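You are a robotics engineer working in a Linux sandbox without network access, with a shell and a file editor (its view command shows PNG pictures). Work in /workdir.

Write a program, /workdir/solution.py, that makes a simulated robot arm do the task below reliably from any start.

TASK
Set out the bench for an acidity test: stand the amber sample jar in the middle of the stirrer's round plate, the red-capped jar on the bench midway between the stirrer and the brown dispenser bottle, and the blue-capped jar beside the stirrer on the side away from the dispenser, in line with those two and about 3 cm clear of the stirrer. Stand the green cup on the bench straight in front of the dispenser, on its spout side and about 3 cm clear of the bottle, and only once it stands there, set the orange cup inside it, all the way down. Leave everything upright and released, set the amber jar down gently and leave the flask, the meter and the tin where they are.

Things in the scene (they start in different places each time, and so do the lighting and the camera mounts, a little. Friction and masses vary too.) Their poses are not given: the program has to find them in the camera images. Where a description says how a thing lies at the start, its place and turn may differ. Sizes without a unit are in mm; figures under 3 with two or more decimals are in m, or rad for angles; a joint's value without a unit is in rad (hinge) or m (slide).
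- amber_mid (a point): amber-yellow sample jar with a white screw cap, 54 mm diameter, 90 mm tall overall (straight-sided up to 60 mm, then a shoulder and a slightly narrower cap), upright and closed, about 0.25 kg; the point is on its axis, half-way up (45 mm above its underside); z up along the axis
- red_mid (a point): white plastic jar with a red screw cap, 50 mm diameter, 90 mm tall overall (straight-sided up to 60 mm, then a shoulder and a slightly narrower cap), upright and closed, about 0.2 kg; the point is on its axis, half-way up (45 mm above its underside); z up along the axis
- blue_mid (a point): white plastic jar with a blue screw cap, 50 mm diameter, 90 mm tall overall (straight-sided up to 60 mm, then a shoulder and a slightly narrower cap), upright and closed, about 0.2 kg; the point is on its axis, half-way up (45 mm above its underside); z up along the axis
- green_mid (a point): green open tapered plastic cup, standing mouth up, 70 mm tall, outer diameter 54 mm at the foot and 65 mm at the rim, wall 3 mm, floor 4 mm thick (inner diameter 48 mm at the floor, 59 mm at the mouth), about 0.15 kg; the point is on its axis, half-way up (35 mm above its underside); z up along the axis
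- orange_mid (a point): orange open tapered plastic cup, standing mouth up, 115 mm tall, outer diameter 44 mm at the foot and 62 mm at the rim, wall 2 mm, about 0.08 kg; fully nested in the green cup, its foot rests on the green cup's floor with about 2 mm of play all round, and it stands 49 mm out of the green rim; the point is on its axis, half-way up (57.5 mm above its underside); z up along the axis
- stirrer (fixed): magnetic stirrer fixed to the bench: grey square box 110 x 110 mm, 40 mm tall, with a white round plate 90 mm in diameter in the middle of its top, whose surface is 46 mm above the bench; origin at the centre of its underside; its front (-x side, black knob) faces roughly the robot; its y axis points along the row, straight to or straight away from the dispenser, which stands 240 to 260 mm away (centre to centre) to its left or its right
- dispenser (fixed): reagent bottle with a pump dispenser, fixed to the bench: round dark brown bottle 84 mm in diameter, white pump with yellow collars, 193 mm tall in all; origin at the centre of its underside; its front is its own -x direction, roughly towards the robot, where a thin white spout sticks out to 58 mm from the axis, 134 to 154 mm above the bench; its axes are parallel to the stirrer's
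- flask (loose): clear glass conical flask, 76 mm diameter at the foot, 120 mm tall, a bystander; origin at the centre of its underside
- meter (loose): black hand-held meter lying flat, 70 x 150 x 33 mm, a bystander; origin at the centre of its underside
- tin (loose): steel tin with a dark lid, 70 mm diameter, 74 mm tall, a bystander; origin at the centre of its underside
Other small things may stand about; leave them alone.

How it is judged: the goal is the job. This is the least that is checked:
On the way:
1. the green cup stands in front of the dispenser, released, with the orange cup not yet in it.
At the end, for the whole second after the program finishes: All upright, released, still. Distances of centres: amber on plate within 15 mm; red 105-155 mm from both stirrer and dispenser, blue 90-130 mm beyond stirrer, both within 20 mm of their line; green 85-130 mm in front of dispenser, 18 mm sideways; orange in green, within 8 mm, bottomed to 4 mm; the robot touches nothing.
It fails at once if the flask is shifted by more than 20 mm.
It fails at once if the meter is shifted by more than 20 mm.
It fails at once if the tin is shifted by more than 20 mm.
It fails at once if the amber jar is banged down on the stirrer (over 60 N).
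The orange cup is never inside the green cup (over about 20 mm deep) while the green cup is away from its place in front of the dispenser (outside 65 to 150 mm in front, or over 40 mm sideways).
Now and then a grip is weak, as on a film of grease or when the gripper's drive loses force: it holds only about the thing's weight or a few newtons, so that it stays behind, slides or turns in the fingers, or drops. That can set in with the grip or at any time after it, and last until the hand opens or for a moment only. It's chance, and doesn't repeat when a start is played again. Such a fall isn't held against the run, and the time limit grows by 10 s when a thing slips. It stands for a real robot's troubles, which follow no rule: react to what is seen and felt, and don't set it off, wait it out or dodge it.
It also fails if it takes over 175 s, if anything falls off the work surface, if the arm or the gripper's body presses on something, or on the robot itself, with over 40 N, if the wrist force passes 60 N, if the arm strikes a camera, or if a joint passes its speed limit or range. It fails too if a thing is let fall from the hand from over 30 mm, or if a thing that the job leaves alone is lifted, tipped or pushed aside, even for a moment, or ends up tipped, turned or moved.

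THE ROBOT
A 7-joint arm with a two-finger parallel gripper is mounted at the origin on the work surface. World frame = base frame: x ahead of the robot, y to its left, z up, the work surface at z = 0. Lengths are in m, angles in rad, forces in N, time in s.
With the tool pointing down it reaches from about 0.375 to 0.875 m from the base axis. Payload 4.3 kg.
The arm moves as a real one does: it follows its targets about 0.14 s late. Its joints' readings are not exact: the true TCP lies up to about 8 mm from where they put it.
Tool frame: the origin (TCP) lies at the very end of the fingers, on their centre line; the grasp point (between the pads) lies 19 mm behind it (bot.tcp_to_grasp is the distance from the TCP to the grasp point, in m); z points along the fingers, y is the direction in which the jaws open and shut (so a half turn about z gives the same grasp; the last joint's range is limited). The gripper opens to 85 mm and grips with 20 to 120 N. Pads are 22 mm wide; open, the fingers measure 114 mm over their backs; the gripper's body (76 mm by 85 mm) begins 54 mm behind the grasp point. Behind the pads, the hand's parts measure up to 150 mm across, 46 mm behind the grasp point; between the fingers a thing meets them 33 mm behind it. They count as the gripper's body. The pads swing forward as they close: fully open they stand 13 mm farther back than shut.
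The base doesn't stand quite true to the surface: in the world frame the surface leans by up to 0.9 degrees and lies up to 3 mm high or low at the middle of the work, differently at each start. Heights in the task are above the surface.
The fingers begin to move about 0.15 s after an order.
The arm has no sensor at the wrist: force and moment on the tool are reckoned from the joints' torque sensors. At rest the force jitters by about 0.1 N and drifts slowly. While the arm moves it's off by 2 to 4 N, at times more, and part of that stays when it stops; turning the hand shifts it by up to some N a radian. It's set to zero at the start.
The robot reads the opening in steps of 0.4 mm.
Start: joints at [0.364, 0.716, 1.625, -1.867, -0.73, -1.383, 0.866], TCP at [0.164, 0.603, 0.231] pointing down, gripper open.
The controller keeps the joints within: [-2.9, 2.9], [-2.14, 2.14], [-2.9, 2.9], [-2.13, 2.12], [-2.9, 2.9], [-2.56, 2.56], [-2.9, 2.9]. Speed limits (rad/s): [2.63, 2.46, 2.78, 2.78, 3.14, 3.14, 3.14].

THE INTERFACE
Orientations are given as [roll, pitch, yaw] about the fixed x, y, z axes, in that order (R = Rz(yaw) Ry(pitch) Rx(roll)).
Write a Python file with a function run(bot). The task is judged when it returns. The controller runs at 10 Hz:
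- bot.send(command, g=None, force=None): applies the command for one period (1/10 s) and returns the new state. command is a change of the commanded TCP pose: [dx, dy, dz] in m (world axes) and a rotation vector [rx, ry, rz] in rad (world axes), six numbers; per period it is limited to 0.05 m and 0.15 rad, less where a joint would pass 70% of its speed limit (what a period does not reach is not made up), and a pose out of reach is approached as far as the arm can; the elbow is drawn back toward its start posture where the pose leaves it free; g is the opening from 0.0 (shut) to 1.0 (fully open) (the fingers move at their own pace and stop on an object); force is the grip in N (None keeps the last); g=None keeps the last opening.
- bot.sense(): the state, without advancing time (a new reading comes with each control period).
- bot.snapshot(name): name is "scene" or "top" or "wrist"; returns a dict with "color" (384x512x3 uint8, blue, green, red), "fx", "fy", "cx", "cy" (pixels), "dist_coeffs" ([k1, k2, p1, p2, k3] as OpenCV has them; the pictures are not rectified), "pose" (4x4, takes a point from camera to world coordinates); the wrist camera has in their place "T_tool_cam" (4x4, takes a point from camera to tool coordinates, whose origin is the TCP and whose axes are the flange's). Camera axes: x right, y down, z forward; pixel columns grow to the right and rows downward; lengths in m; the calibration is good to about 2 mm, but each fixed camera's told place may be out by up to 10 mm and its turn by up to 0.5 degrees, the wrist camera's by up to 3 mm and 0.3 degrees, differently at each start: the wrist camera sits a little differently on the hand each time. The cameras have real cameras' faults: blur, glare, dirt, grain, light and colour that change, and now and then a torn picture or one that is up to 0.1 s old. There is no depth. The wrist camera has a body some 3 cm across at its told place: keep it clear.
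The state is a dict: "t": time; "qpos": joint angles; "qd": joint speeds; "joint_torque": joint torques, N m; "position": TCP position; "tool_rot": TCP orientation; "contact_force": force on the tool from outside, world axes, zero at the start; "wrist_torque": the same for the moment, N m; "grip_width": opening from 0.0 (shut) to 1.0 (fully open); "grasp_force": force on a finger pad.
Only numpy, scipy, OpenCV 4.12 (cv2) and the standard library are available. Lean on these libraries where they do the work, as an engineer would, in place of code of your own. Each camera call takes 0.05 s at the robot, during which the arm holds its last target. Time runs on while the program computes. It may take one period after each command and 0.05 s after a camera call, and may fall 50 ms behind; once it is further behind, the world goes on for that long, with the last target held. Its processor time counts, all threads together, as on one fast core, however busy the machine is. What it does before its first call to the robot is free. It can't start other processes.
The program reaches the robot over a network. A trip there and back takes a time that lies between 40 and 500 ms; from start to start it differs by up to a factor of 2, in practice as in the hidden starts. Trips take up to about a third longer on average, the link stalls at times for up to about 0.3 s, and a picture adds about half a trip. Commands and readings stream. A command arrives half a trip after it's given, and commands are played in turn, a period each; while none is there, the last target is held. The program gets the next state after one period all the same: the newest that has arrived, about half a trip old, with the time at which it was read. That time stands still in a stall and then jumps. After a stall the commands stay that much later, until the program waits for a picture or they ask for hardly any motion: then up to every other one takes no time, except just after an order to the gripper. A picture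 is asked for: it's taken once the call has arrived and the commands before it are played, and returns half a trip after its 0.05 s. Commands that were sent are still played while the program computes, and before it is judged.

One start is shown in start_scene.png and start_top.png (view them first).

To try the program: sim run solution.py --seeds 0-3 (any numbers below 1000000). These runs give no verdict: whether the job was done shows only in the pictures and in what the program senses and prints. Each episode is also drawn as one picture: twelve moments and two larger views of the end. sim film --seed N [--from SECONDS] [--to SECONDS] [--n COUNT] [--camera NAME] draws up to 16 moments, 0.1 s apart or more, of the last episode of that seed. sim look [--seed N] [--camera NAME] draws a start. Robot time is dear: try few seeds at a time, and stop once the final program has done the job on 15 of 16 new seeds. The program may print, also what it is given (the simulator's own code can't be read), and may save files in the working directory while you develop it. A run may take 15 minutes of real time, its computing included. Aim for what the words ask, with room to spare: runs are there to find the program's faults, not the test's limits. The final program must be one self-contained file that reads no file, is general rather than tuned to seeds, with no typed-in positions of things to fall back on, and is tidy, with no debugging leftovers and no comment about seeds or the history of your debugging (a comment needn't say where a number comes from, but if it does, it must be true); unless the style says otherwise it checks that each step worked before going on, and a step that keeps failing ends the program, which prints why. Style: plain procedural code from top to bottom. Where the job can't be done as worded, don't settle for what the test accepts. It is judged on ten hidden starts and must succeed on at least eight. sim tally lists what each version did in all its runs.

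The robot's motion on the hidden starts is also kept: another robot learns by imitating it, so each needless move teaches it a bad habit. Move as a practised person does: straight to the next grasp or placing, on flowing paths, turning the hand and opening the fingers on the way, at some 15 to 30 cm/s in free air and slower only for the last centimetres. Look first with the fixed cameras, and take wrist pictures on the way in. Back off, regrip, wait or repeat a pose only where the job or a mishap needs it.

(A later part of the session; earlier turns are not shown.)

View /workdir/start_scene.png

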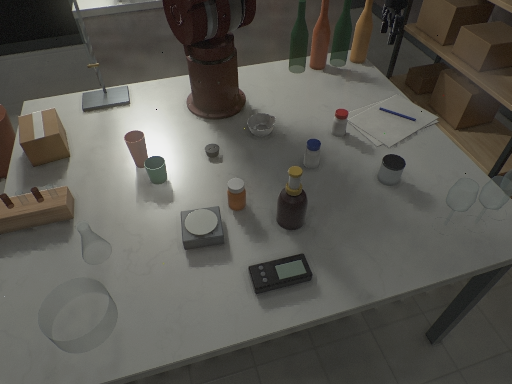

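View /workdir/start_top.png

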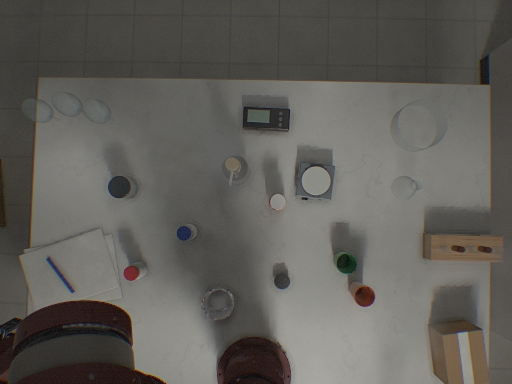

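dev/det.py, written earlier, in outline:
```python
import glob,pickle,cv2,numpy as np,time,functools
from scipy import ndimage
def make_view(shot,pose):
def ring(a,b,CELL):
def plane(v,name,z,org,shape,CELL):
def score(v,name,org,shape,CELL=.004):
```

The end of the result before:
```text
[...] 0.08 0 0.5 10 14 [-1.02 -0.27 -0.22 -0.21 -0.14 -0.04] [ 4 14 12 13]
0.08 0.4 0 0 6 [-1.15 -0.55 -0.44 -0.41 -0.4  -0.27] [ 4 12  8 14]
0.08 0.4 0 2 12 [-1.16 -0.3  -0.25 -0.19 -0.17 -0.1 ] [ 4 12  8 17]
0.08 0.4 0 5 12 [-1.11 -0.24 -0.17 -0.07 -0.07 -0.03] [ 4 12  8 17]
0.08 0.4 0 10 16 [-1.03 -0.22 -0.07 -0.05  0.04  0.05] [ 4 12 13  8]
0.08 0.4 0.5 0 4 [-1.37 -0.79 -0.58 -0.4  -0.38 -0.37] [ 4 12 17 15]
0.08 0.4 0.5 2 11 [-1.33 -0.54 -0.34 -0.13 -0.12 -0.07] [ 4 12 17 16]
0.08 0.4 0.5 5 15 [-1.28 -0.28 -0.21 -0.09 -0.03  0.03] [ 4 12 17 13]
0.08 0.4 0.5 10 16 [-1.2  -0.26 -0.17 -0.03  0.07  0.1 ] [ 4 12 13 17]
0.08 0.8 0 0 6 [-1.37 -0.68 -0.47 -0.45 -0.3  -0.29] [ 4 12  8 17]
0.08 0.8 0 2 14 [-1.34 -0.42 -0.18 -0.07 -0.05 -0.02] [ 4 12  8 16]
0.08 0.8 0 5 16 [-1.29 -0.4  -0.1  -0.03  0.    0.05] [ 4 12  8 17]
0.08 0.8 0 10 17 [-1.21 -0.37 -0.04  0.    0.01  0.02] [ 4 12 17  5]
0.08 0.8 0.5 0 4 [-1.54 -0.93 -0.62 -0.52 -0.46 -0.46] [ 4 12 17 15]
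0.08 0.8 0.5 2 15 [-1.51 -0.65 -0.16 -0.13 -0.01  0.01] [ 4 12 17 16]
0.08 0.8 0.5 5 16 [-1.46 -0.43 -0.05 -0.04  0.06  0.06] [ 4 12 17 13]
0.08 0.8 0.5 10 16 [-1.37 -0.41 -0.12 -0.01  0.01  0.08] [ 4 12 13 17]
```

```bash
cd /workdir; cat > dev/fit.py <<'E'
import sys;sys.path.insert(0,'/workdir/dev')
from det import *
from scipy.spatial.transform import Rotation
from scipy.optimize import least_squares
np.set_printoptions(precision=1,suppress=True,linewidth=170)
RED,BLUE,GREEN,ORANGE,YELLOW,WHITE=np.array([[-.5,-.5,1],[1,-.5,-.5],[-.5,1,-.5],[-1,0,1],[-1,.5,.5],[.33,.33,.33]],np.float32)
PARTS={'red':[(.076,.023,.09,.023,RED)],'blue':[(.076,.023,.09,.023,BLUE)],
'amber':[(.076,.025,.09,.025,-ORANGE),(0,.027,.06,.027,ORANGE)],
'green':[(0,.027,.07,.0325,GREEN)],'orange':[(0,.022,.115,.031,ORANGE)],
'stirrer':[(.0455,.045,.046,.045,WHITE)],'dispenser':[(.186,.018,.193,.018,YELLOW),(.118,.023,.132,.023,YELLOW)]}
def project(v,p):
    u=p@v['P'][:,:3].T+v['P'][:,3]; return u[...,:2]/u[...,2:]
def outline(v,name,foot,R):
    a=np.linspace(0,2*np.pi,48,endpoint=False);out=[];front=[]
    for z0,r0,z1,r1,col in PARTS[name]:
        pts=np.vstack([np.c_[r*np.cos(a),r*np.sin(a),np.full(48,z)] for z,r in((z0,r0),(z1,r1))])@R.T
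        uv=project(v,foot+pts).astype(np.float32);i=cv2.convexHull(uv,returnPoints=False)[:,0];i=np.r_[i,i[0]]
        s=np.r_[0,np.cumsum(np.linalg.norm(np.diff(uv[i],axis=0),axis=1))]
        p=np.stack([np.interp(np.linspace(0,s[-1],64,endpoint=False),s,c) for c in pts[i].T],1)
        q=project(v,foot+p);t=np.roll(q,-1,0)-np.roll(q,1,0);n=t[:,::-1]*[1,-1]/np.linalg.norm(t,axis=1,keepdims=True)
        keep=[all(cv2.pointPolygonTest(h,tuple(x),True)<-2 for h in front) for x in q]
        out.append((p[keep],n[keep],np.tile(col,(sum(keep),1))));front.append(uv[i])
    return [np.vstack(x) for x in zip(*out)]
def sample(v,uv,col):
    uv=uv.astype(np.float32); return np.einsum('ijk,jk->ij',cv2.remap(v['img'],uv,None,cv2.INTER_LINEAR),col)
def fit(v,name,foot,R,reach,sz,dbg=None):
    p,n,col=outline(v,name,foot,R)
    g=np.arange(-reach,reach+1e-6,.002);sh=np.stack(np.meshgrid(g,g,[0]),-1).reshape(-1,3)
    uv=project(v,foot+sh[:,None]+p)
    sc=np.tanh((sample(v,uv-2.5*n,col)-sample(v,uv+2.5*n,col))/.25).mean(1)
    f=foot+sh[sc.argmax()]
    for w in(5,3,2.5):
        p,n,col=outline(v,name,f,R);uv=project(v,f+p);d=np.arange(-w-1,w+1.01,.25)
        prof=sample(v,uv+d[:,None,None]*n,col);drop=prof[:-8]-prof[8:];k=drop.argmax(0);st=drop.max(0)
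        ok=(k>0)&(k<len(drop)-1)&(st>max(.025,.25*np.percentile(st,80)))
        wt=np.clip(drop-.6*st,0,None);off=(wt*d[4:-4,None]).sum(0)/(wt.sum(0)+1e-9)
        tgt=uv+off[:,None]*n
        def res(x): return np.r_[((project(v,x/1e3+p[ok])-tgt[ok])*n[ok]).sum(1),(x[2]/1e3-foot[2])/sz*.5]
        r=least_squares(res,f*1e3,loss='cauchy',f_scale=.7,xtol=1e-5,ftol=1e-3);f=r.x/1e3
    inl=np.abs(r.fun[:-1])<1.2
    if dbg is not None: dbg.append((project(v,f+p),tgt[ok],inl))
    return f,inl.sum()/len(p),np.std(r.fun[:-1][inl])
def wview(d,s):
    T=np.eye(4);T[:3,:3]=Rotation.from_euler('xyz',s['tool_rot']).as_matrix();T[:3,3]=s['position']
    return make_view(d,T@d['T_tool_cam'])
if __name__=='__main__':
    log,pics,fx=pickle.load(open('/workdir/data/p1.pkl','rb'))
    top=make_view(fx[0],fx[0]['pose']);o,_=detect(top,make_view(fx[1],fx[1]['pose']))
    V=[wview(*x) for x in pics];tiles=[]
    for name in PARTS:
        f0=np.r_[o[name][0],0];f,s,e=fit(top,name,f0,np.eye(3),.008,1e-5);print(name,f0*1e3,f*1e3,round(s,2))
        for k,v in enumerate(V):
            u=project(v,f+[0,0,PARTS[name][0][2]])
            if not(20<u[0]<490 and 20<u[1]<290):continue
            dbg=[];t=time.process_time()
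            try: g,s,e=fit(v,name,f,np.eye(3),.03,.02,dbg)
            except Exception as ex: print(ex);continue
            print('   ',k,(g-f)*1e3,round(s,2),round(e,2),'eye',(v['eye']-g)*1e3,round(time.process_time()-t,3))
            m,tg,inl=dbg[0];c=m.mean(0);Z=2.2
            im=cv2.warpAffine(np.clip(v['img']*200,0,255).astype(np.uint8),np.array([[Z,0,125-Z*c[0]],[0,Z,125-Z*c[1]]]),(250,250))
            for x in m: cv2.circle(im,tuple(((x-c)*Z+125).round().astype(int)),0,(0,0,0),-1)
            for x,i in zip(tg,inl): cv2.circle(im,tuple(((x-c)*Z+125).round().astype(int)),1,(255,255,0) if i else (255,0,255),-1)
            tiles.append(im)
    while len(tiles)%8:tiles.append(tiles[0]*0)
    cv2.imwrite('/tmp/a.png',np.vstack([np.hstack(tiles[i:i+8]) for i in range(0,len(tiles),8)]))
E
python3 dev/fit.py
```

View /tmp/a.png

```text
red [476. 100.   0.] [475.8 100.3  -0. ] 1.0
    1 [ 19.2 -15.2  -7.9] 0.72 0.38 eye [-115.1   82.5  321.9] 0.027
    2 [ 13.2 -22.  -13.2] 1.0 0.25 eye [ 38.7 121.6 405.6] 0.015
    6 [  8.3  -8.8 -10.9] 0.91 0.33 eye [  38.6 -170.2  368.4] 0.017
    7 [  1.  -13.3 -18.2] 0.88 0.3 eye [184.9  67.5 412.6] 0.016
blue [520. 200.   0.] [520.7 199.3  -0. ] 1.0
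    1 [22.1 -9.5 -9.5] 0.89 0.21 eye [-162.8  -22.1  323.4] 0.015
    2 [ 15.1 -16.3 -13.1] 1.0 0.25 eye [ -8.2  16.9 405.5] 0.013
    7 [ -3.9  -4.6 -30.4] 1.0 0.44 eye [144.9 -40.2 424.8] 0.015
amber [ 376. -332.    0.] [ 376.3 -338.2   -0. ] 0.56
    4 [ 13.2 -24.4 -10.5] 0.59 0.4 eye [ 40.  160.7 314.7] 0.036
    5 [ 15.2 -23.2  -7.7] 0.57 0.39 eye [-77.1  72.8 296.4] 0.019
green [ 520. -200.    0.] [ 518.5 -196.2   -0. ] 1.0
    4 [ 18.2 -17.1  -2.7] 0.98 0.43 eye [-107.2   11.3  306.9] 0.017
orange [432. 200.   0.] [432.7 200.2  -0. ] 0.77
    1 [10.9 -7.5  2.1] 0.83 0.31 eye [-63.7 -25.1 311.9] 0.014
stirrer [684.  -8.   0.] [685.4  -9.4  -0. ] 1.0
    2 [ 16.5 -13.2   6. ] 1.0 0.34 eye [-174.3  222.4  386.4] 0.014
    3 [ 16.5 -15.4   4. ] 1.0 0.3 eye [-91.   -5.7 342.2] 0.013
    6 [ 13.4 -15.6   2.3] 1.0 0.24 eye [-176.1  -53.7  355.3] 0.012
    7 [15.1 -8.2  1.8] 1.0 0.24 eye [-38.8 172.  392.7] 0.013
dispenser [660. 232.   0.] [661.8 240.7  -0. ] 0.72
    2 [-1.7 15.8 13. ] 0.2 0.43 eye [-132.4  -56.6  379.3] 0.026
    7 [ 12.3  -2.7 -12.5] 0.9 0.6 eye [-12.4 -83.6 406.9] 0.019
```

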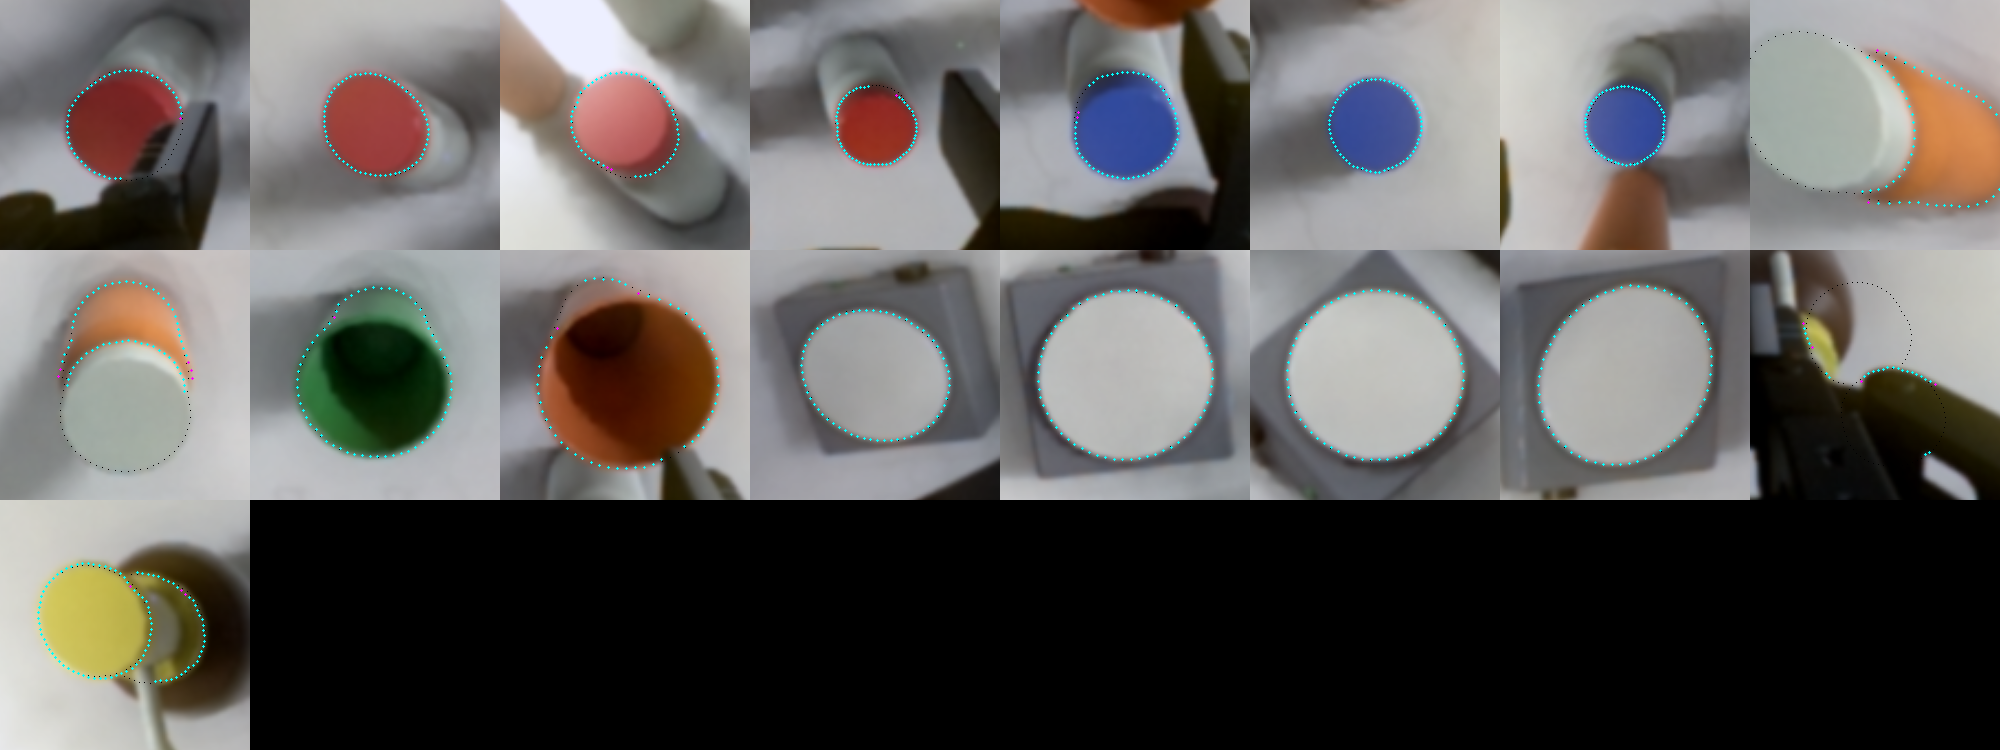

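```bash
cd /workdir; cat > solution.py <<'E'
"""Set out the bench for an acidity test."""
import functools
import itertools

import cv2
import numpy as np
from scipy import ndimage
from scipy.optimize import least_squares
from scipy.spatial.transform import Rotation

cv2.setNumThreads(1)

# ---------------------------------------------------------------- the things
LOOSE = ("amber", "red", "blue", "green", "orange")
HEIGHT = {"amber": .090, "red": .090, "blue": .090, "green": .070, "orange": .115}
GRIP_WIDTH = {"amber": .054, "red": .050, "blue": .050, "green": .065, "orange": .062}
GRIP_DEPTH = {"amber": .045, "red": .045, "blue": .045, "green": .030, "orange": .030}
GRIP_TILT = {"green": np.radians(-8)}
PLATE_HEIGHT = .046
CUP_FLOOR = .004
BLUE_BEYOND = .055 + .030 + .025
GREEN_AHEAD = .042 + .030 + .0325

# Room taken up, as upright cylinders: (ahead, sideways, radius, bottom, top).
BULK = {
    "amber": [(0, 0, .027, 0, .090)],
    "red": [(0, 0, .025, 0, .090)],
    "blue": [(0, 0, .025, 0, .090)],
    "green": [(0, 0, .0325, 0, .070)],
    "orange": [(0, 0, .031, 0, .115)],
    "tin": [(0, 0, .035, 0, .074)],
    "flask": [(0, 0, .038, 0, .040), (0, 0, .030, .040, .080), (0, 0, .020, .080, .120)],
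    "stirrer": [(0, 0, .056, 0, .046)] + [(a, b, .022, 0, .040) for a in (-.04, .04) for b in (-.04, .04)],
    "dispenser": [(0, 0, .042, 0, .115), (0, 0, .024, .115, .193),
                  (.035, 0, .008, .134, .154), (.052, 0, .006, .134, .154)],
}
# The hand in the tool frame: (x, y, z, radius, half height).
HAND = np.array([(0, s * y, z, r, h) for s in (-1, 1)
                 for y, z, r, h in ((.046, -.025, .014, .020), (.056, -.068, .020, .022))]
                + [(0, 0, z, .041, .015) for z in (-.088, -.118, -.148)]
                + [(0, 0, -.230, .050, .065), (.070, -.005, -.143, .020, .020)])

HUES = {"red": (357, 13), "orange": (18, 13), "amber": (25, 14), "yellow": (52, 16),
        "green": (125, 45), "blue": (226, 22), "colour": (0, 1e4)}
LOOKS = {
    "dispenser": [("yellow", .193, 0, .018, .8), ("yellow", .193, .024, .034, -.4),
                  ("light", .080, .026, .040, -.3), ("light", .080, .046, .056, .3),
                  ("edge", .193, .014, .020, .3)],
    "stirrer": [("light", .046, 0, .042, 1), ("light", .046, .047, .056, -1),
                ("colour", .046, 0, .050, -1), ("edge", .046, .042, .048, .6)],
    "blue": [("blue", .088, 0, .021, 1), ("blue", .088, .027, .036, -.8)],
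    "green": [("green", .070, 0, .031, .7), ("green", .070, .036, .046, -.4),
              ("green", 0, 0, .025, .4), ("green", 0, .030, .040, -.2)],
    "red": [("red", .088, 0, .021, 1), ("red", .088, .027, .036, -.8), ("colour", .020, 0, .020, -.2)],
    "orange": [("orange", .115, 0, .030, .7), ("orange", .115, .034, .044, -.4), ("orange", .055, 0, .025, .3),
               ("orange", 0, 0, .020, .2), ("orange", 0, .026, .036, -.2)],
    "amber": [("amber", 0, 0, .025, .5), ("amber", .030, .036, .050, -.8), ("amber", .055, .020, .028, .6),
              ("colour", .090, 0, .020, -.6), ("edge", .090, .021, .027, .6)],
    "tin": [("light", .074, 0, .033, -.3), ("light", .074, .038, .046, .3),
            ("colour", .074, 0, .040, -1), ("edge", .074, .032, .038, .8)],
    "flask": [("faint edge", .004, .034, .041, 1), ("faint edge", .120, .012, .018, .6),
              ("contrast", .020, 0, .045, -7)],
}
EDGE_LEVEL = {"edge": .08, "faint edge": .04}
CELL = .004
GRID = np.stack(np.meshgrid(np.arange(.2, .84, CELL), np.arange(-.6, .6, CELL), indexing="ij"), -1)

RED, BLUE, GREEN, ORANGE, YELLOW, WHITE = np.array(
    [[-.5, -.5, 1], [1, -.5, -.5], [-.5, 1, -.5], [-1, 0, 1], [-1, .5, .5], [.33, .33, .33]])
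PARTS = {
    "amber": [(.076, .024, .090, .024, -ORANGE), (0, .027, .060, .027, ORANGE)],
    "red": [(.076, .022, .090, .022, RED)],
    "blue": [(.076, .022, .090, .022, BLUE)],
    "green": [(0, .027, .070, .0325, GREEN)],
    "orange": [(0, .022, .115, .031, ORANGE)],
    "stirrer": [(.0455, .045, .046, .045, WHITE)],
    "dispenser": [(.186, .017, .193, .017, YELLOW), (.118, .0225, .132, .0225, YELLOW)],
}

# ---------------------------------------------------------------- the robot
PERIOD = .1
OPENING = .085
GRIP_FORCE = 25
CRUISE, RISE, APPROACH, CREEP = .27, .18, .10, .012
TURN_RATE = 1.1
BLEND = np.array([1, 3, 4, 3, 1]) / 12
UP = np.array([0, 0, 1, 0, 0])
ATTEMPTS = 4


# ---------------------------------------------------------------- seeing
def tool_pose(state):
    pose = np.eye(4)
    pose[:3, :3] = Rotation.from_euler("xyz", state["tool_rot"]).as_matrix()
    pose[:3, 3] = state["position"]
    return pose


def make_view(shot, state):
    tool = tool_pose(state)
    pose = shot["pose"] if "pose" in shot else tool @ shot["T_tool_cam"]
    lens = np.array([[shot["fx"], 0, shot["cx"]], [0, shot["fy"], shot["cy"]], [0, 0, 1]])
    image = cv2.undistort(shot["color"], lens, np.asarray(shot["dist_coeffs"])).astype(np.float32)
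    pixels = image[::6, ::6].reshape(-1, 3) + 1
    pixels = pixels[pixels.mean(1) >= np.median(pixels.mean(1))]
    white = np.median(pixels / pixels.mean(1, keepdims=True), 0) * np.median(pixels.mean(1))
    image = cv2.GaussianBlur(cv2.transform(image, np.diag(1 / white)), (0, 0), .8)
    return {"image": image, "matrix": lens @ np.linalg.inv(pose)[:3], "tool": tool}


def look(arm, camera):
    shot = arm["bot"].snapshot(camera)
    return make_view(shot, arm["bot"].sense())


def project(view, points):
    pixels = points @ view["matrix"][:, :3].T + view["matrix"][:, 3]
    return pixels[..., :2] / pixels[..., 2:]


def feature_maps(view):
    hue, saturation, value = cv2.split(cv2.cvtColor(view["image"], cv2.COLOR_BGR2HSV))
    vivid = np.clip((saturation * value / (value + .1) - .04) / .2, 0, 1)
    hue = (hue / 2).astype(np.uint8)
    maps = {}
    for name, (middle, spread) in HUES.items():
        away = (np.arange(256) * 2 + 1 - middle + 180) % 360 - 180
        maps[name] = vivid * cv2.LUT(hue, np.exp(-.5 * (away / spread) ** 2).astype(np.float32))
    light = cv2.log(cv2.cvtColor(view["image"], cv2.COLOR_BGR2GRAY) + .1)
    maps["light"] = maps["edge"] = maps["faint edge"] = light
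    maps["contrast"] = np.clip(cv2.magnitude(cv2.Sobel(light, -1, 1, 0), cv2.Sobel(light, -1, 0, 1)) - .35, 0, 1)
    return maps


@functools.cache
def ring_kernels(inner, outer):
    size = int(outer / CELL) + 1
    x, y = np.mgrid[-size:size + 1, -size:size + 1]
    radius, angle = np.hypot(x, y), 2 * np.arctan2(y, x)
    ring = np.clip(outer / CELL - radius + .5, 0, 1)
    if inner:
        ring *= np.clip(radius - inner / CELL + .5, 0, 1)
    return [(ring * wave / ring.sum()).astype(np.float32) for wave in (1, np.cos(angle), np.sin(angle))]


def likeness(view, maps, name):
    total = 0
    for feature, z, inner, outer, weight in LOOKS[name]:
        to_bench = np.array([[0, CELL, GRID[0, 0, 0]], [CELL, 0, GRID[0, 0, 1]], [0, 0, z], [0, 0, 1]])
        plan = cv2.warpPerspective(maps[feature], view["matrix"] @ to_bench, GRID.shape[1::-1],
                                   flags=cv2.INTER_LINEAR | cv2.WARP_INVERSE_MAP, borderMode=cv2.BORDER_REPLICATE)
        ring, cosine, sine = ring_kernels(inner, outer)
        if feature in EDGE_LEVEL:
            gx, gy = cv2.Sobel(plan, -1, 0, 1), cv2.Sobel(plan, -1, 1, 0)
            power = gx * gx + gy * gy + EDGE_LEVEL[feature] ** 2
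            total += weight * (cv2.filter2D((gx * gx - gy * gy) / power, -1, cosine)
                               + cv2.filter2D(2 * gx * gy / power, -1, sine))
        else:
            total += weight * cv2.filter2D(plan, -1, ring)
    return total


def peak(scores):
    return np.unravel_index(np.argmax(scores), scores.shape)


def outline(view, name, foot, turn):
    angles = np.linspace(0, 2 * np.pi, 48, endpoint=False)
    circle = np.c_[np.cos(angles), np.sin(angles), np.zeros(48)]
    found, in_front = [], []
    for z0, r0, z1, r1, colour in PARTS[name]:
        rings = np.vstack([r0 * circle + [0, 0, z0], r1 * circle + [0, 0, z1]])
        pixels = project(view, foot + rings @ turn.T).astype(np.float32)
        hull = cv2.convexHull(pixels, returnPoints=False)[:, 0]
        hull = np.r_[hull, hull[0]]
        along = np.r_[0, np.cumsum(np.linalg.norm(np.diff(pixels[hull], axis=0), axis=1))]
        even = np.linspace(0, along[-1], 64, endpoint=False)
        points = np.stack([np.interp(even, along, column) for column in rings[hull].T], 1)
        border = project(view, foot + points @ turn.T)
        tangent = np.roll(border, -1, 0) - np.roll(border, 1, 0)
        normals = tangent[:, ::-1] * [1, -1] / np.linalg.norm(tangent, axis=1, keepdims=True)
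        shown = [all(cv2.pointPolygonTest(other, tuple(at), True) < -2 for other in in_front) for at in border]
        found.append((points[shown], normals[shown], np.tile(colour, (sum(shown), 1))))
        in_front.append(pixels[hull])
    return [np.vstack(column) for column in zip(*found)]


def tint(view, pixels, colours):
    values = cv2.remap(view["image"], pixels.astype(np.float32), None, cv2.INTER_LINEAR)
    return np.einsum("ijk,jk->ij", values, colours.astype(np.float32))


def shifts_within(reach, step=.002):
    axes = [np.arange(-round(r / step), round(r / step) + 1) * step for r in np.broadcast_to(reach, 3)]
    return np.stack(np.meshgrid(*axes), -1).reshape(-1, 3)


def search_outline(view, name, poses, shifts):
    best = (-np.inf,)
    for foot, turn in poses:
        points, normals, colours = outline(view, name, foot, turn)
        pixels = project(view, foot + shifts[:, None] + points @ turn.T)
        step = tint(view, pixels - 2.5 * normals, colours) - tint(view, pixels + 2.5 * normals, colours)
        scores = np.tanh(step / .25).mean(1)
        if scores.max() > best[0]:
            best = (scores.max(), foot + shifts[scores.argmax()], turn)
    return best[1:]


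def fit_outline(view, name, foot, turn, z_doubt, hinge=np.zeros(3)):
    """Returns foot, turn and the share of the outline that lies on edges."""
    z_guess = foot[2]

    def moved(change):
        return foot + change[:3] / 1000, Rotation.from_rotvec(hinge * change[3] / 50).as_matrix() @ turn

    def misfit(change):
        new_foot, new_turn = moved(change)
        across = ((project(view, new_foot + points @ new_turn.T) - edges) * normals).sum(1)
        return np.r_[across, .5 * (new_foot[2] - z_guess) / z_doubt, .01 * change]

    for reach in (5, 3, 2.5):
        points, normals, colours = outline(view, name, foot, turn)
        count = len(points)
        pixels = project(view, foot + points @ turn.T)
        offsets = np.arange(-reach - 1, reach + 1.01, .25)
        profile = tint(view, pixels + offsets[:, None, None] * normals, colours)
        drop = profile[:-8] - profile[8:]
        strength, at = drop.max(0), drop.argmax(0)
        clear = (at > 0) & (at < len(drop) - 1) & (strength > max(.025, .25 * np.percentile(strength, 80)))
        weights = np.clip(drop - .6 * strength, 1e-9, None)
        edges = pixels + (offsets[4:-4] @ weights / weights.sum(0))[:, None] * normals
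        points, normals, edges = points[clear], normals[clear], edges[clear]
        result = least_squares(misfit, np.zeros(4), loss="cauchy", f_scale=.7, ftol=1e-3, max_nfev=15)
        foot, turn = moved(result.x)
    return foot, turn, np.sum(np.abs(result.fun[:len(points)]) < 1.2) / count


def find_standing(view, name, guess, reach, z_doubt):
    start = search_outline(view, name, [(guess, np.eye(3))], shifts_within((reach, reach, 0)))
    foot, _, support = fit_outline(view, name, *start, z_doubt)
    return foot, support


def survey(arm):
    """Places of all things in the top camera's terms."""
    top, scene = look(arm, "top"), look(arm, "scene")
    above, aslant = [{name: likeness(view, maps, name) for name in LOOKS}
                     for view, maps in ((top, feature_maps(top)), (scene, feature_maps(scene)))]
    slack = 9
    agreement = 0
    for name in ("red", "blue", "green", "orange", "stirrer", "dispenser"):
        i, j = peak(above[name] + ndimage.maximum_filter(aslant[name], 2 * slack - 1))
        agreement += np.pad(aslant[name], slack)[i:i + 2 * slack + 1, j:j + 2 * slack + 1]
    shift = slack - np.array(peak(agreement))
    free = np.linalg.norm(GRID, axis=2) > .36
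    places = {}
    for label in [*LOOKS, "flask 2"]:
        name = label.split()[0]
        scores = above[name] + np.roll(ndimage.maximum_filter(aslant[name], 3), shift, (0, 1))
        cell = peak(np.where(free, scores, -np.inf))
        free &= np.linalg.norm(GRID - GRID[cell], axis=2) > .065
        places[label] = np.r_[GRID[cell], 0]
        if name in PARTS:
            foot, support = find_standing(top, name, places[label], .010, 1e-4)
            if support > .5:
                places[label] = foot
    return places


# ---------------------------------------------------------------- the map
def blend_samples(samples, xy):
    """Plane through (xy, value) samples, held flat where they say little."""
    if not samples:
        return 0.
    at = np.array([s[0] for s in samples])
    values = np.array([s[1] for s in samples])
    middle = at.mean(0)
    kernel = .015 ** 2 + .012 ** 2 * (np.vstack([at, xy]) - middle) @ (at - middle).T
    return kernel[-1] @ np.linalg.solve(kernel[:-1] + .002 ** 2 * np.eye(len(at)), values)


def place_of(world, name):
    if name in world["measured"]:
        return world["measured"][name]
    xy = world["surveyed"][name][:2]
    return np.r_[xy + blend_samples(world["shifts"], xy), blend_samples(world["heights"], xy)]


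def note_place(world, name, foot):
    if name not in world["measured"]:
        xy = world["surveyed"][name][:2]
        world["shifts"].append((xy, foot[:2] - xy))
        world["heights"].append((xy, foot[2]))
    world["measured"][name] = foot


def row_axes(world):
    along = (world["surveyed"]["stirrer"] - world["surveyed"]["dispenser"])[:2]
    along /= np.linalg.norm(along)
    ahead = np.array([-along[1], along[0]])
    return along, -ahead * np.sign(ahead @ world["surveyed"]["dispenser"][:2])


def spot_for(world, name):
    stirrer, dispenser = place_of(world, "stirrer"), place_of(world, "dispenser")
    along, ahead = row_axes(world)
    if name == "amber":
        return stirrer + [0, 0, PLATE_HEIGHT]
    if name == "orange" and "green" in world["done"]:
        return place_of(world, "green") + [0, 0, CUP_FLOOR]
    if name == "red":
        xy = (stirrer + dispenser)[:2] / 2
    elif name == "blue":
        xy = stirrer[:2] + BLUE_BEYOND * along
    else:
        xy = dispenser[:2] + GREEN_AHEAD * ahead
    return np.r_[xy, blend_samples(world["heights"], xy)]


def obstacles(world, but=()):
    along, ahead = row_axes(world)
    rows = []
    for label in world["surveyed"]:
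        if label not in but:
            foot = place_of(world, label)
            rows += [(*(foot[:2] + a * ahead + b * along), foot[2] + (z0 + z1) / 2, radius, (z1 - z0) / 2)
                     for a, b, radius, z0, z1 in BULK[label.split()[0]]]
    return np.array(rows)


# ---------------------------------------------------------------- planning
def hand_turn(pose):
    pose = np.asarray(pose)
    return Rotation.from_euler("ZYX", np.stack([pose[..., 3], pose[..., 4], np.full(pose.shape[:-1], np.pi)], -1))


def clearance(poses, parts, things):
    flat = poses.reshape(-1, 5)
    centres = (flat[:, None, :3] + np.einsum("nij,kj->nki", hand_turn(flat).as_matrix(), parts[:, :3])).astype(np.float32)
    things, parts = things.astype(np.float32), parts.astype(np.float32)
    dx, dy, dz = (centres[:, :, None, i] - things[:, i] for i in range(3))
    gaps = np.maximum(np.sqrt(dx * dx + dy * dy) - parts[:, 3:4] - things[:, 3], np.abs(dz) - parts[:, 4:5] - things[:, 4])
    return gaps.min((1, 2)).reshape(poses.shape[:-1])


def hand_with(held):
    if held is None:
        return HAND
    name = held["name"]
    middle = held["foot"] + held["turn"][:, 2] * HEIGHT[name] / 2
    return np.vstack([HAND, [*middle, GRIP_WIDTH[name] / 2, HEIGHT[name] / 2]])


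def choose_yaw(pose_at, yaw_now, things, rise):
    bearing = np.arctan2(*pose_at(0)[1::-1])
    yaws = np.r_[np.clip(yaw_now, bearing - 1.5, bearing + 2), bearing + np.arange(-1.5, 2.01, .125)]
    poses = np.array([pose_at(yaw) for yaw in yaws])[:, None] + np.linspace(0, rise, 5)[:, None] * UP
    room = clearance(poses, HAND, things).min(1)
    cost = (np.clip(.030 - room, 0, None) / .008) ** 2 + np.abs(yaws - yaw_now) + .5 * np.abs(yaws - bearing)
    return yaws[cost.argmin()]


def choose_route(start, goal, parts, things):
    share = (1 - np.cos(np.linspace(0, np.pi, 28))) / 2
    arch = np.sin(np.pi * share)[:, None]
    chord = goal[:2] - start[:2]
    side = np.r_[-chord[1], chord[0], 0, 0, 0]
    routes = np.array([start + share[:, None] * (goal - start) + bow * arch * side + lift * np.sqrt(arch) * UP
                       for bow in (0, -.1, .1, -.2, .2, -.3, .3) for lift in (0, .025, .05, .08, .11, .15)])
    length = np.linalg.norm(np.diff(routes[..., :3], axis=1), axis=2).sum(1)
    tight = np.clip(.030 - clearance(routes, parts, things), 0, None)
    cramped = np.clip(.42 - np.linalg.norm(routes[..., :2], axis=2), 0, None)
    return routes[np.argmin(length + 300 * (tight ** 2).sum(1) + 30 * (cramped ** 2).sum(1))]


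def choose_order(world, start):
    source = {name: place_of(world, name)[:2] for name in LOOSE}
    target = {name: spot_for(world, name)[:2] for name in LOOSE}

    def cost(order):
        total, at = 0, start
        for i, name in enumerate(order):
            total += np.linalg.norm(source[name] - at)
            at = target[name]
            for other in order[i + 1:]:
                total += 100 * max(0, .09 - np.linalg.norm(source[other] - at))
        return total + .1 * order.index("amber")

    return min((order for order in itertools.permutations(LOOSE) if order.index("green") < order.index("orange")), key=cost)


# ---------------------------------------------------------------- moving
def step(arm, pose, grip=None):
    change = np.r_[pose[:3] - arm["pose"][:3], (hand_turn(pose) * hand_turn(arm["pose"]).inv()).as_rotvec()]
    arm["pose"] = pose.copy()
    return arm["bot"].send(change, g=grip, force=GRIP_FORCE if grip is not None else None)


def hold(arm, periods, grip=None):
    for i in range(periods):
        state = step(arm, arm["pose"], grip if i == 0 else None)
    return state


def move(arm, legs, stop=None):
    poses = np.array([arm["pose"]] + [pose for pose, _ in legs])
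    change = np.diff(poses, axis=0)
    times = np.maximum(np.linalg.norm(change[:, :3], axis=1) / [speed for _, speed in legs],
                       np.linalg.norm(change[:, 3:], axis=1) / TURN_RATE)
    times = np.r_[0, np.cumsum(times + 1e-6)]
    pad = len(BLEND) - 1
    clock = np.arange(1 - pad, np.ceil(times[-1] / PERIOD) + pad + 1) * PERIOD
    path = np.stack([np.convolve(np.interp(clock, times, column), BLEND, "valid") for column in poses.T], 1)
    for pose in path:
        state = step(arm, pose)
        if stop and stop(state):
            return False
    return True


def travel(arm, world, goal, held=None, stop=None):
    start = arm["pose"] + max(0, arm["clear_z"] - arm["pose"][2]) * UP
    route = choose_route(start, goal, hand_with(held), obstacles(world, but=[held["name"]] if held else []))
    legs = [(start, RISE)] + [(pose, CRUISE) for pose in route[1:-3]] + [(pose, APPROACH) for pose in route[-3:]]
    arm["clear_z"] = 0
    return move(arm, legs, stop)


def resync(arm):
    state = arm["bot"].sense()
    error = state["position"] - arm["pose"][:3]
    print("   resync", np.round(error * 1e3, 1), np.round(np.degrees((Rotation.from_euler("xyz", state["tool_rot"]) * hand_turn(arm["pose"]).inv()).as_rotvec()), 1), np.round(state["qpos"], 2))
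    if np.linalg.norm(error) > .007:
        arm["pose"][:3] = state["position"]


def hand_pose(held, foot, yaw):
    pose = np.r_[0, 0, 0, yaw, held["tilt"]]
    pose[:3] = foot - hand_turn(pose).apply(held["foot"])
    return pose


# ---------------------------------------------------------------- the steps
def planned_hold(name):
    tilt = GRIP_TILT.get(name, 0)
    turn = hand_turn([0, 0, 0, 0, tilt]).inv().as_matrix()
    return {"name": name, "tilt": tilt, "turn": turn, "foot": np.array([0, 0, -GRIP_DEPTH[name]]) - HEIGHT[name] * turn[:, 2]}


def pick(arm, world, name):
    held = planned_hold(name)
    rise = GRIP_DEPTH[name] + .035
    foot = place_of(world, name)
    yaw = choose_yaw(lambda y: hand_pose(held, foot, y), arm["pose"][3], obstacles(world, but=[name]), rise)
    travel(arm, world, hand_pose(held, foot, yaw) + rise * UP)
    hold(arm, 1)
    seen, support = find_standing(look(arm, "wrist"), name, foot, .030, .010)
    print(name, "pick", np.round(foot * 1e3), np.round((seen - foot) * 1e3, 1), round(support, 2), "yaw", round(yaw, 2))
    resync(arm)
    if support < .3:
        return None
    note_place(world, name, seen)
    grasp = hand_pose(held, seen, yaw)
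    move(arm, [(grasp + (rise - .022) * UP, .15), (grasp + .008 * UP, .15), (grasp, .05)])
    state = hold(arm, 3, grip=0)
    for _ in range(12):
        if state["grasp_force"] > 5:
            break
        state = hold(arm, 1)
    state = hold(arm, 1)
    resync(arm)
    print("   grip", round(state["grip_width"] * 85, 1), round(state["grasp_force"], 1))
    arm["clear_z"] = seen[2] + HEIGHT[name] + .015
    held["width"] = state["grip_width"] * OPENING
    return held


def look_in_hand(view, held):
    tool = view["tool"]
    foot, turn = tool[:3, :3] @ held["foot"] + tool[:3, 3], tool[:3, :3] @ held["turn"]
    shifts = (shifts_within((.006, .004, .022)) + [0, 0, .016]) @ tool[:3, :3].T
    start = search_outline(view, held["name"], [(foot, turn)], shifts)
    f2, t2, s2 = fit_outline(view, held["name"], *start, .02, tool[:3, 1])
    foot, turn, support = fit_outline(view, held["name"], *start, .02)
    seen = tool[:3, :3].T @ (foot - tool[:3, 3])
    print("   in hand", np.round((seen - held["foot"]) * 1e3, 1), round(support, 2), "| tilt", round(np.degrees(Rotation.from_matrix(t2 @ turn.T).as_rotvec() @ tool[:3, 1]), 1), np.round((f2 - foot) * 1e3, 1), round(s2, 2))
    if support > .3:
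        held["foot"] = seen


def put(arm, world, held):
    name = held["name"]
    rise = .090 if name == "orange" else .030
    spot = spot_for(world, name)
    yaw = choose_yaw(lambda y: hand_pose(held, spot, y), arm["pose"][3], obstacles(world, but=[name]), rise + .03)
    lost = lambda state: state["grip_width"] * OPENING < held["width"] - .012
    if not travel(arm, world, hand_pose(held, spot, yaw) + rise * UP, held, lost):
        print("LOST", name)
        return False
    hold(arm, 1)
    view = look(arm, "wrist")
    resync(arm)
    look_in_hand(view, held)
    mark = "green" if name == "orange" else "stirrer"
    if name == "amber" or name == "orange" or (name != "green" and mark not in world["measured"]):
        guess = place_of(world, mark)
        seen, support = find_standing(view, mark, guess, .016, .001 if name == "orange" else .01)
        print("   mark", mark, np.round((seen - guess) * 1e3, 1), round(support, 2))
        if support > .35 and mark == "stirrer":
            note_place(world, mark, seen)
    down = hand_pose(held, spot_for(world, name), yaw)
    base = arm["bot"].sense()["contact_force"][2]
    touched = not move(arm, [(down + (rise - .012) * UP, APPROACH), (down + .005 * UP, APPROACH), (down - .012 * UP, CREEP)],
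                       lambda state: state["contact_force"][2] - base > 8)
    state = arm["bot"].sense()
    print("   touch", touched, np.round((state["position"] - down[:3]) * 1e3, 1), np.round((arm["pose"] - down)[2] * 1e3, 1), round(state["contact_force"][2] - base, 1), "yaw", round(yaw, 2))
    foot = (tool_pose(state) @ np.r_[held["foot"], 1])[:3]
    if touched and name not in ("amber", "orange"):
        world["heights"].append((foot[:2], foot[2]))
    step(arm, np.r_[arm["pose"][:2], state["position"][2], arm["pose"][3:]], grip=1)
    hold(arm, 3)
    seen, support = find_standing(look(arm, "wrist"), name, foot, .010, .003)
    print("   released", np.round((seen - spot_for(world, name)) * 1e3, 1), round(support, 2))
    world["measured"][name] = seen
    arm["clear_z"] = foot[2] + HEIGHT[name] + .020
    return True


def run(bot):
    state = bot.sense()
    arm = {"bot": bot, "pose": np.r_[state["position"], state["tool_rot"][2], 0], "clear_z": 0}
    world = {"surveyed": survey(arm), "measured": {}, "shifts": [], "heights": [], "done": []}
    for name in choose_order(world, arm["pose"][:2]):
        held = pick(arm, world, name)
        if not held or not put(arm, world, held):
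            hold(arm, 15)
            for c in ("wrist", "top", "scene"):
                look(arm, c)
            return
        world["done"].append(name)
    move(arm, [(arm["pose"] + (arm["clear_z"] + .03 - arm["pose"][2]) * UP, RISE)])
    hold(arm, 2)
E
cat > dev/wrap.py <<'E'
import pickle,time,traceback,os
G={'__name__':'sol'}
exec(compile(open('/workdir/solution.py').read(),'solution.py','exec'),G)
class Spy:
    def __init__(s,b): s.b=b;s.log=[];s.tcp_to_grasp=b.tcp_to_grasp
    def send(s,c,g=None,force=None):
        r=s.b.send(c,g=g,force=force);s.log.append(('send',c,g,r));return r
    def sense(s): return s.b.sense()
    def snapshot(s,n):
        r=s.b.snapshot(n);s.log.append(('shot',n,r,s.b.sense()));return r
def run(bot):
    s=Spy(bot)
    try: G['run'](s)
    except BaseException as e:
        print(traceback.format_exc()[-1200:]); raise
    finally:
        f='/workdir/data/r_%d.pkl'%(int(time.time()*1000)%10**8);print('LOG',f,s.log[-1][3]['t'])
        pickle.dump(s.log,open(f,'wb'))
E
time sim run dev/wrap.py --seeds 1
```

```text
seed 1: ran (46.84 s, 0.78 s of it while the program computed)
  peaks (forces smoothed over 0.04 s; joint_speed as a share of its limit): {'wrist_N': 51.89, 'joint_speed': 0.63}
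  printed:
    blue pick [521. 199.   0.] [ 9.6 -8.1  0.7] 0.92 yaw 0.62
       resync [-2.1  0.4 -0.5] [-0.   0.2  0.1] [-0.42  0.57  1.21 -2.12 -0.68 -0.92  0.56]
       resync [1.1 0.3 0.8] [ 0.  -0.1 -0.1] [-0.29  0.69  0.98 -2.12 -0.85 -0.79  0.61]
       grip 48.5 22.1
       resync [-0.5 -0.4  0.7] [-0.1  0.   0. ] [-0.87  0.99  1.29 -1.67 -1.   -1.28 -0.86]
       in hand [-5.4 -2.2 12. ] 0.56 | tilt 10.4 [ 0.9 17.8  7.4] 0.59
       mark stirrer [ 0.9 -6.7 -1.2] 0.72
       touch False [  0.    0.5 -11.1] -12.0 -0.0 yaw 1.5
       released [ -0.9   0.7 -11.9] 0.47
    amber pick [ 387. -352.   -0.] [-0.5 -3.9 -9. ] 0.54 yaw 1.5
       resync [ 1.3 -0.3  2.2] [-0.1 -0.1  0.1] [-1.28  0.44  0.84 -2.12 -0.48 -0.77 -1.64]
       resync [-0.1 -0.3  0.9] [-0.1 -0.  -0. ] [-1.09  0.62  0.57 -2.12 -0.61 -0.57 -1.57]
       grip 52.9 23.1
       resync [2.9 0.1 3.7] [ 0.  -0.3 -0.1] [-0.62  0.79  1.05 -1.66 -0.74 -1.14 -0.86]
       in hand [-0.  -2.9 -7.8] 0.5 | tilt -1.3 [-0.1 -0.5  3.4] 0.58
       mark stirrer [1.8 0.2 1.7] 0.69
       touch True [ 0.2  0.2 -5.8] -9.2 43.2 yaw 1.5
       released [ 0.8 -0.  -5.8] 0.57
    green pick [ 528. -212.   -5.] [ 0.7 -0.9  4.7] 0.97 yaw 1.5
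       resync [ 0.4 -0.3  1. ] [ 0.   0.  -0.1] [-1.34  0.78  1.43 -2.09 -0.76 -1.04 -1.03]
       resync [0.4 0.  0.8] [-0. -0. -0.] [-1.26  0.86  1.29 -2.11 -0.88 -0.95 -0.99]
       grip 63.8 19.3
       resync [-0.9 -0.1 -0.2] [-0.   0.1  0. ] [ 0.12  0.61  0.45 -1.97 -0.54 -0.54  0.57]
       in hand [-1.1 -1.7  8.3] 0.33 | tilt 8.3 [8.4 3.9 4.3] 0.36
       touch True [ 0.2  0.2 -9.1] -11.6 37.3 yaw 0.37
       released [-0.9  1.  -7.7] 0.23
    orange pick [442. 191.  -4.] [-0.6  6.5  6.9] 0.86 yaw 0.12
       resync [-0.9  1.5 -0.8] [0.  0.2 0.1] [ 0.14  0.36  0.48 -2.1  -0.25 -0.73  0.65]
       resync [0.4 0.1 0.6] [ 0. -0.  0.] [ 0.26  0.48  0.34 -2.11 -0.29 -0.59  0.68]
       grip 61.2 21.3
       resync [1.8 2.6 2.9] [ 0.3 -0.3 -0.1] [-0.01  0.52  0.66 -1.78 -0.38 -0.97  0.68]
       in hand [-0.4 -2.8  0.8] 0.78 | tilt 0.6 [ 0.9  0.1 -0.1] 0.78
       mark green [1.2 0.9 0.7] 0.44
       touch True [ 0.8 -0.6  8.1] 1.9 50.6 yaw 0.12
       released [1.6 0.5 8.1] 0.36
    red pick [485.  92.  -2.] [1.5 1.3 0.6] 0.83 yaw 0.12
       resync [2.1 0.8 3.4] [ 0.  -0.2  0. ] [-0.16  0.41  0.57 -2.12 -0.34 -0.7   0.51]
       resync [1.2 0.1 1.4] [ 0.  -0.1 -0. ] [ 0.01  0.58  0.36 -2.12 -0.41 -0.51  0.55]
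       grip 48.9 21.7
       resync [-2.6  0.3  1.1] [-0.1  0.1  0.2] [-0.37  0.82  0.93 -1.68 -0.75 -1.04 -0.31]
       in hand [ 0.7 -2.8 -3.2] 0.66 | tilt -0.3 [-0.2 -0.4 -0. ] 0.66
       touch True [1.1 1.3 2.5] -1.2 9.9 yaw 1.12
       released [1.1 0.7 0.7] 0.72
    LOG /workdir/data/r_16504747.pkl 45.4667
seed 1 drawn, picture: /workdir/pics/film_22_1.png
1 run

real	1m7.986s
user	0m0.045s
sys	0m0.014s
```

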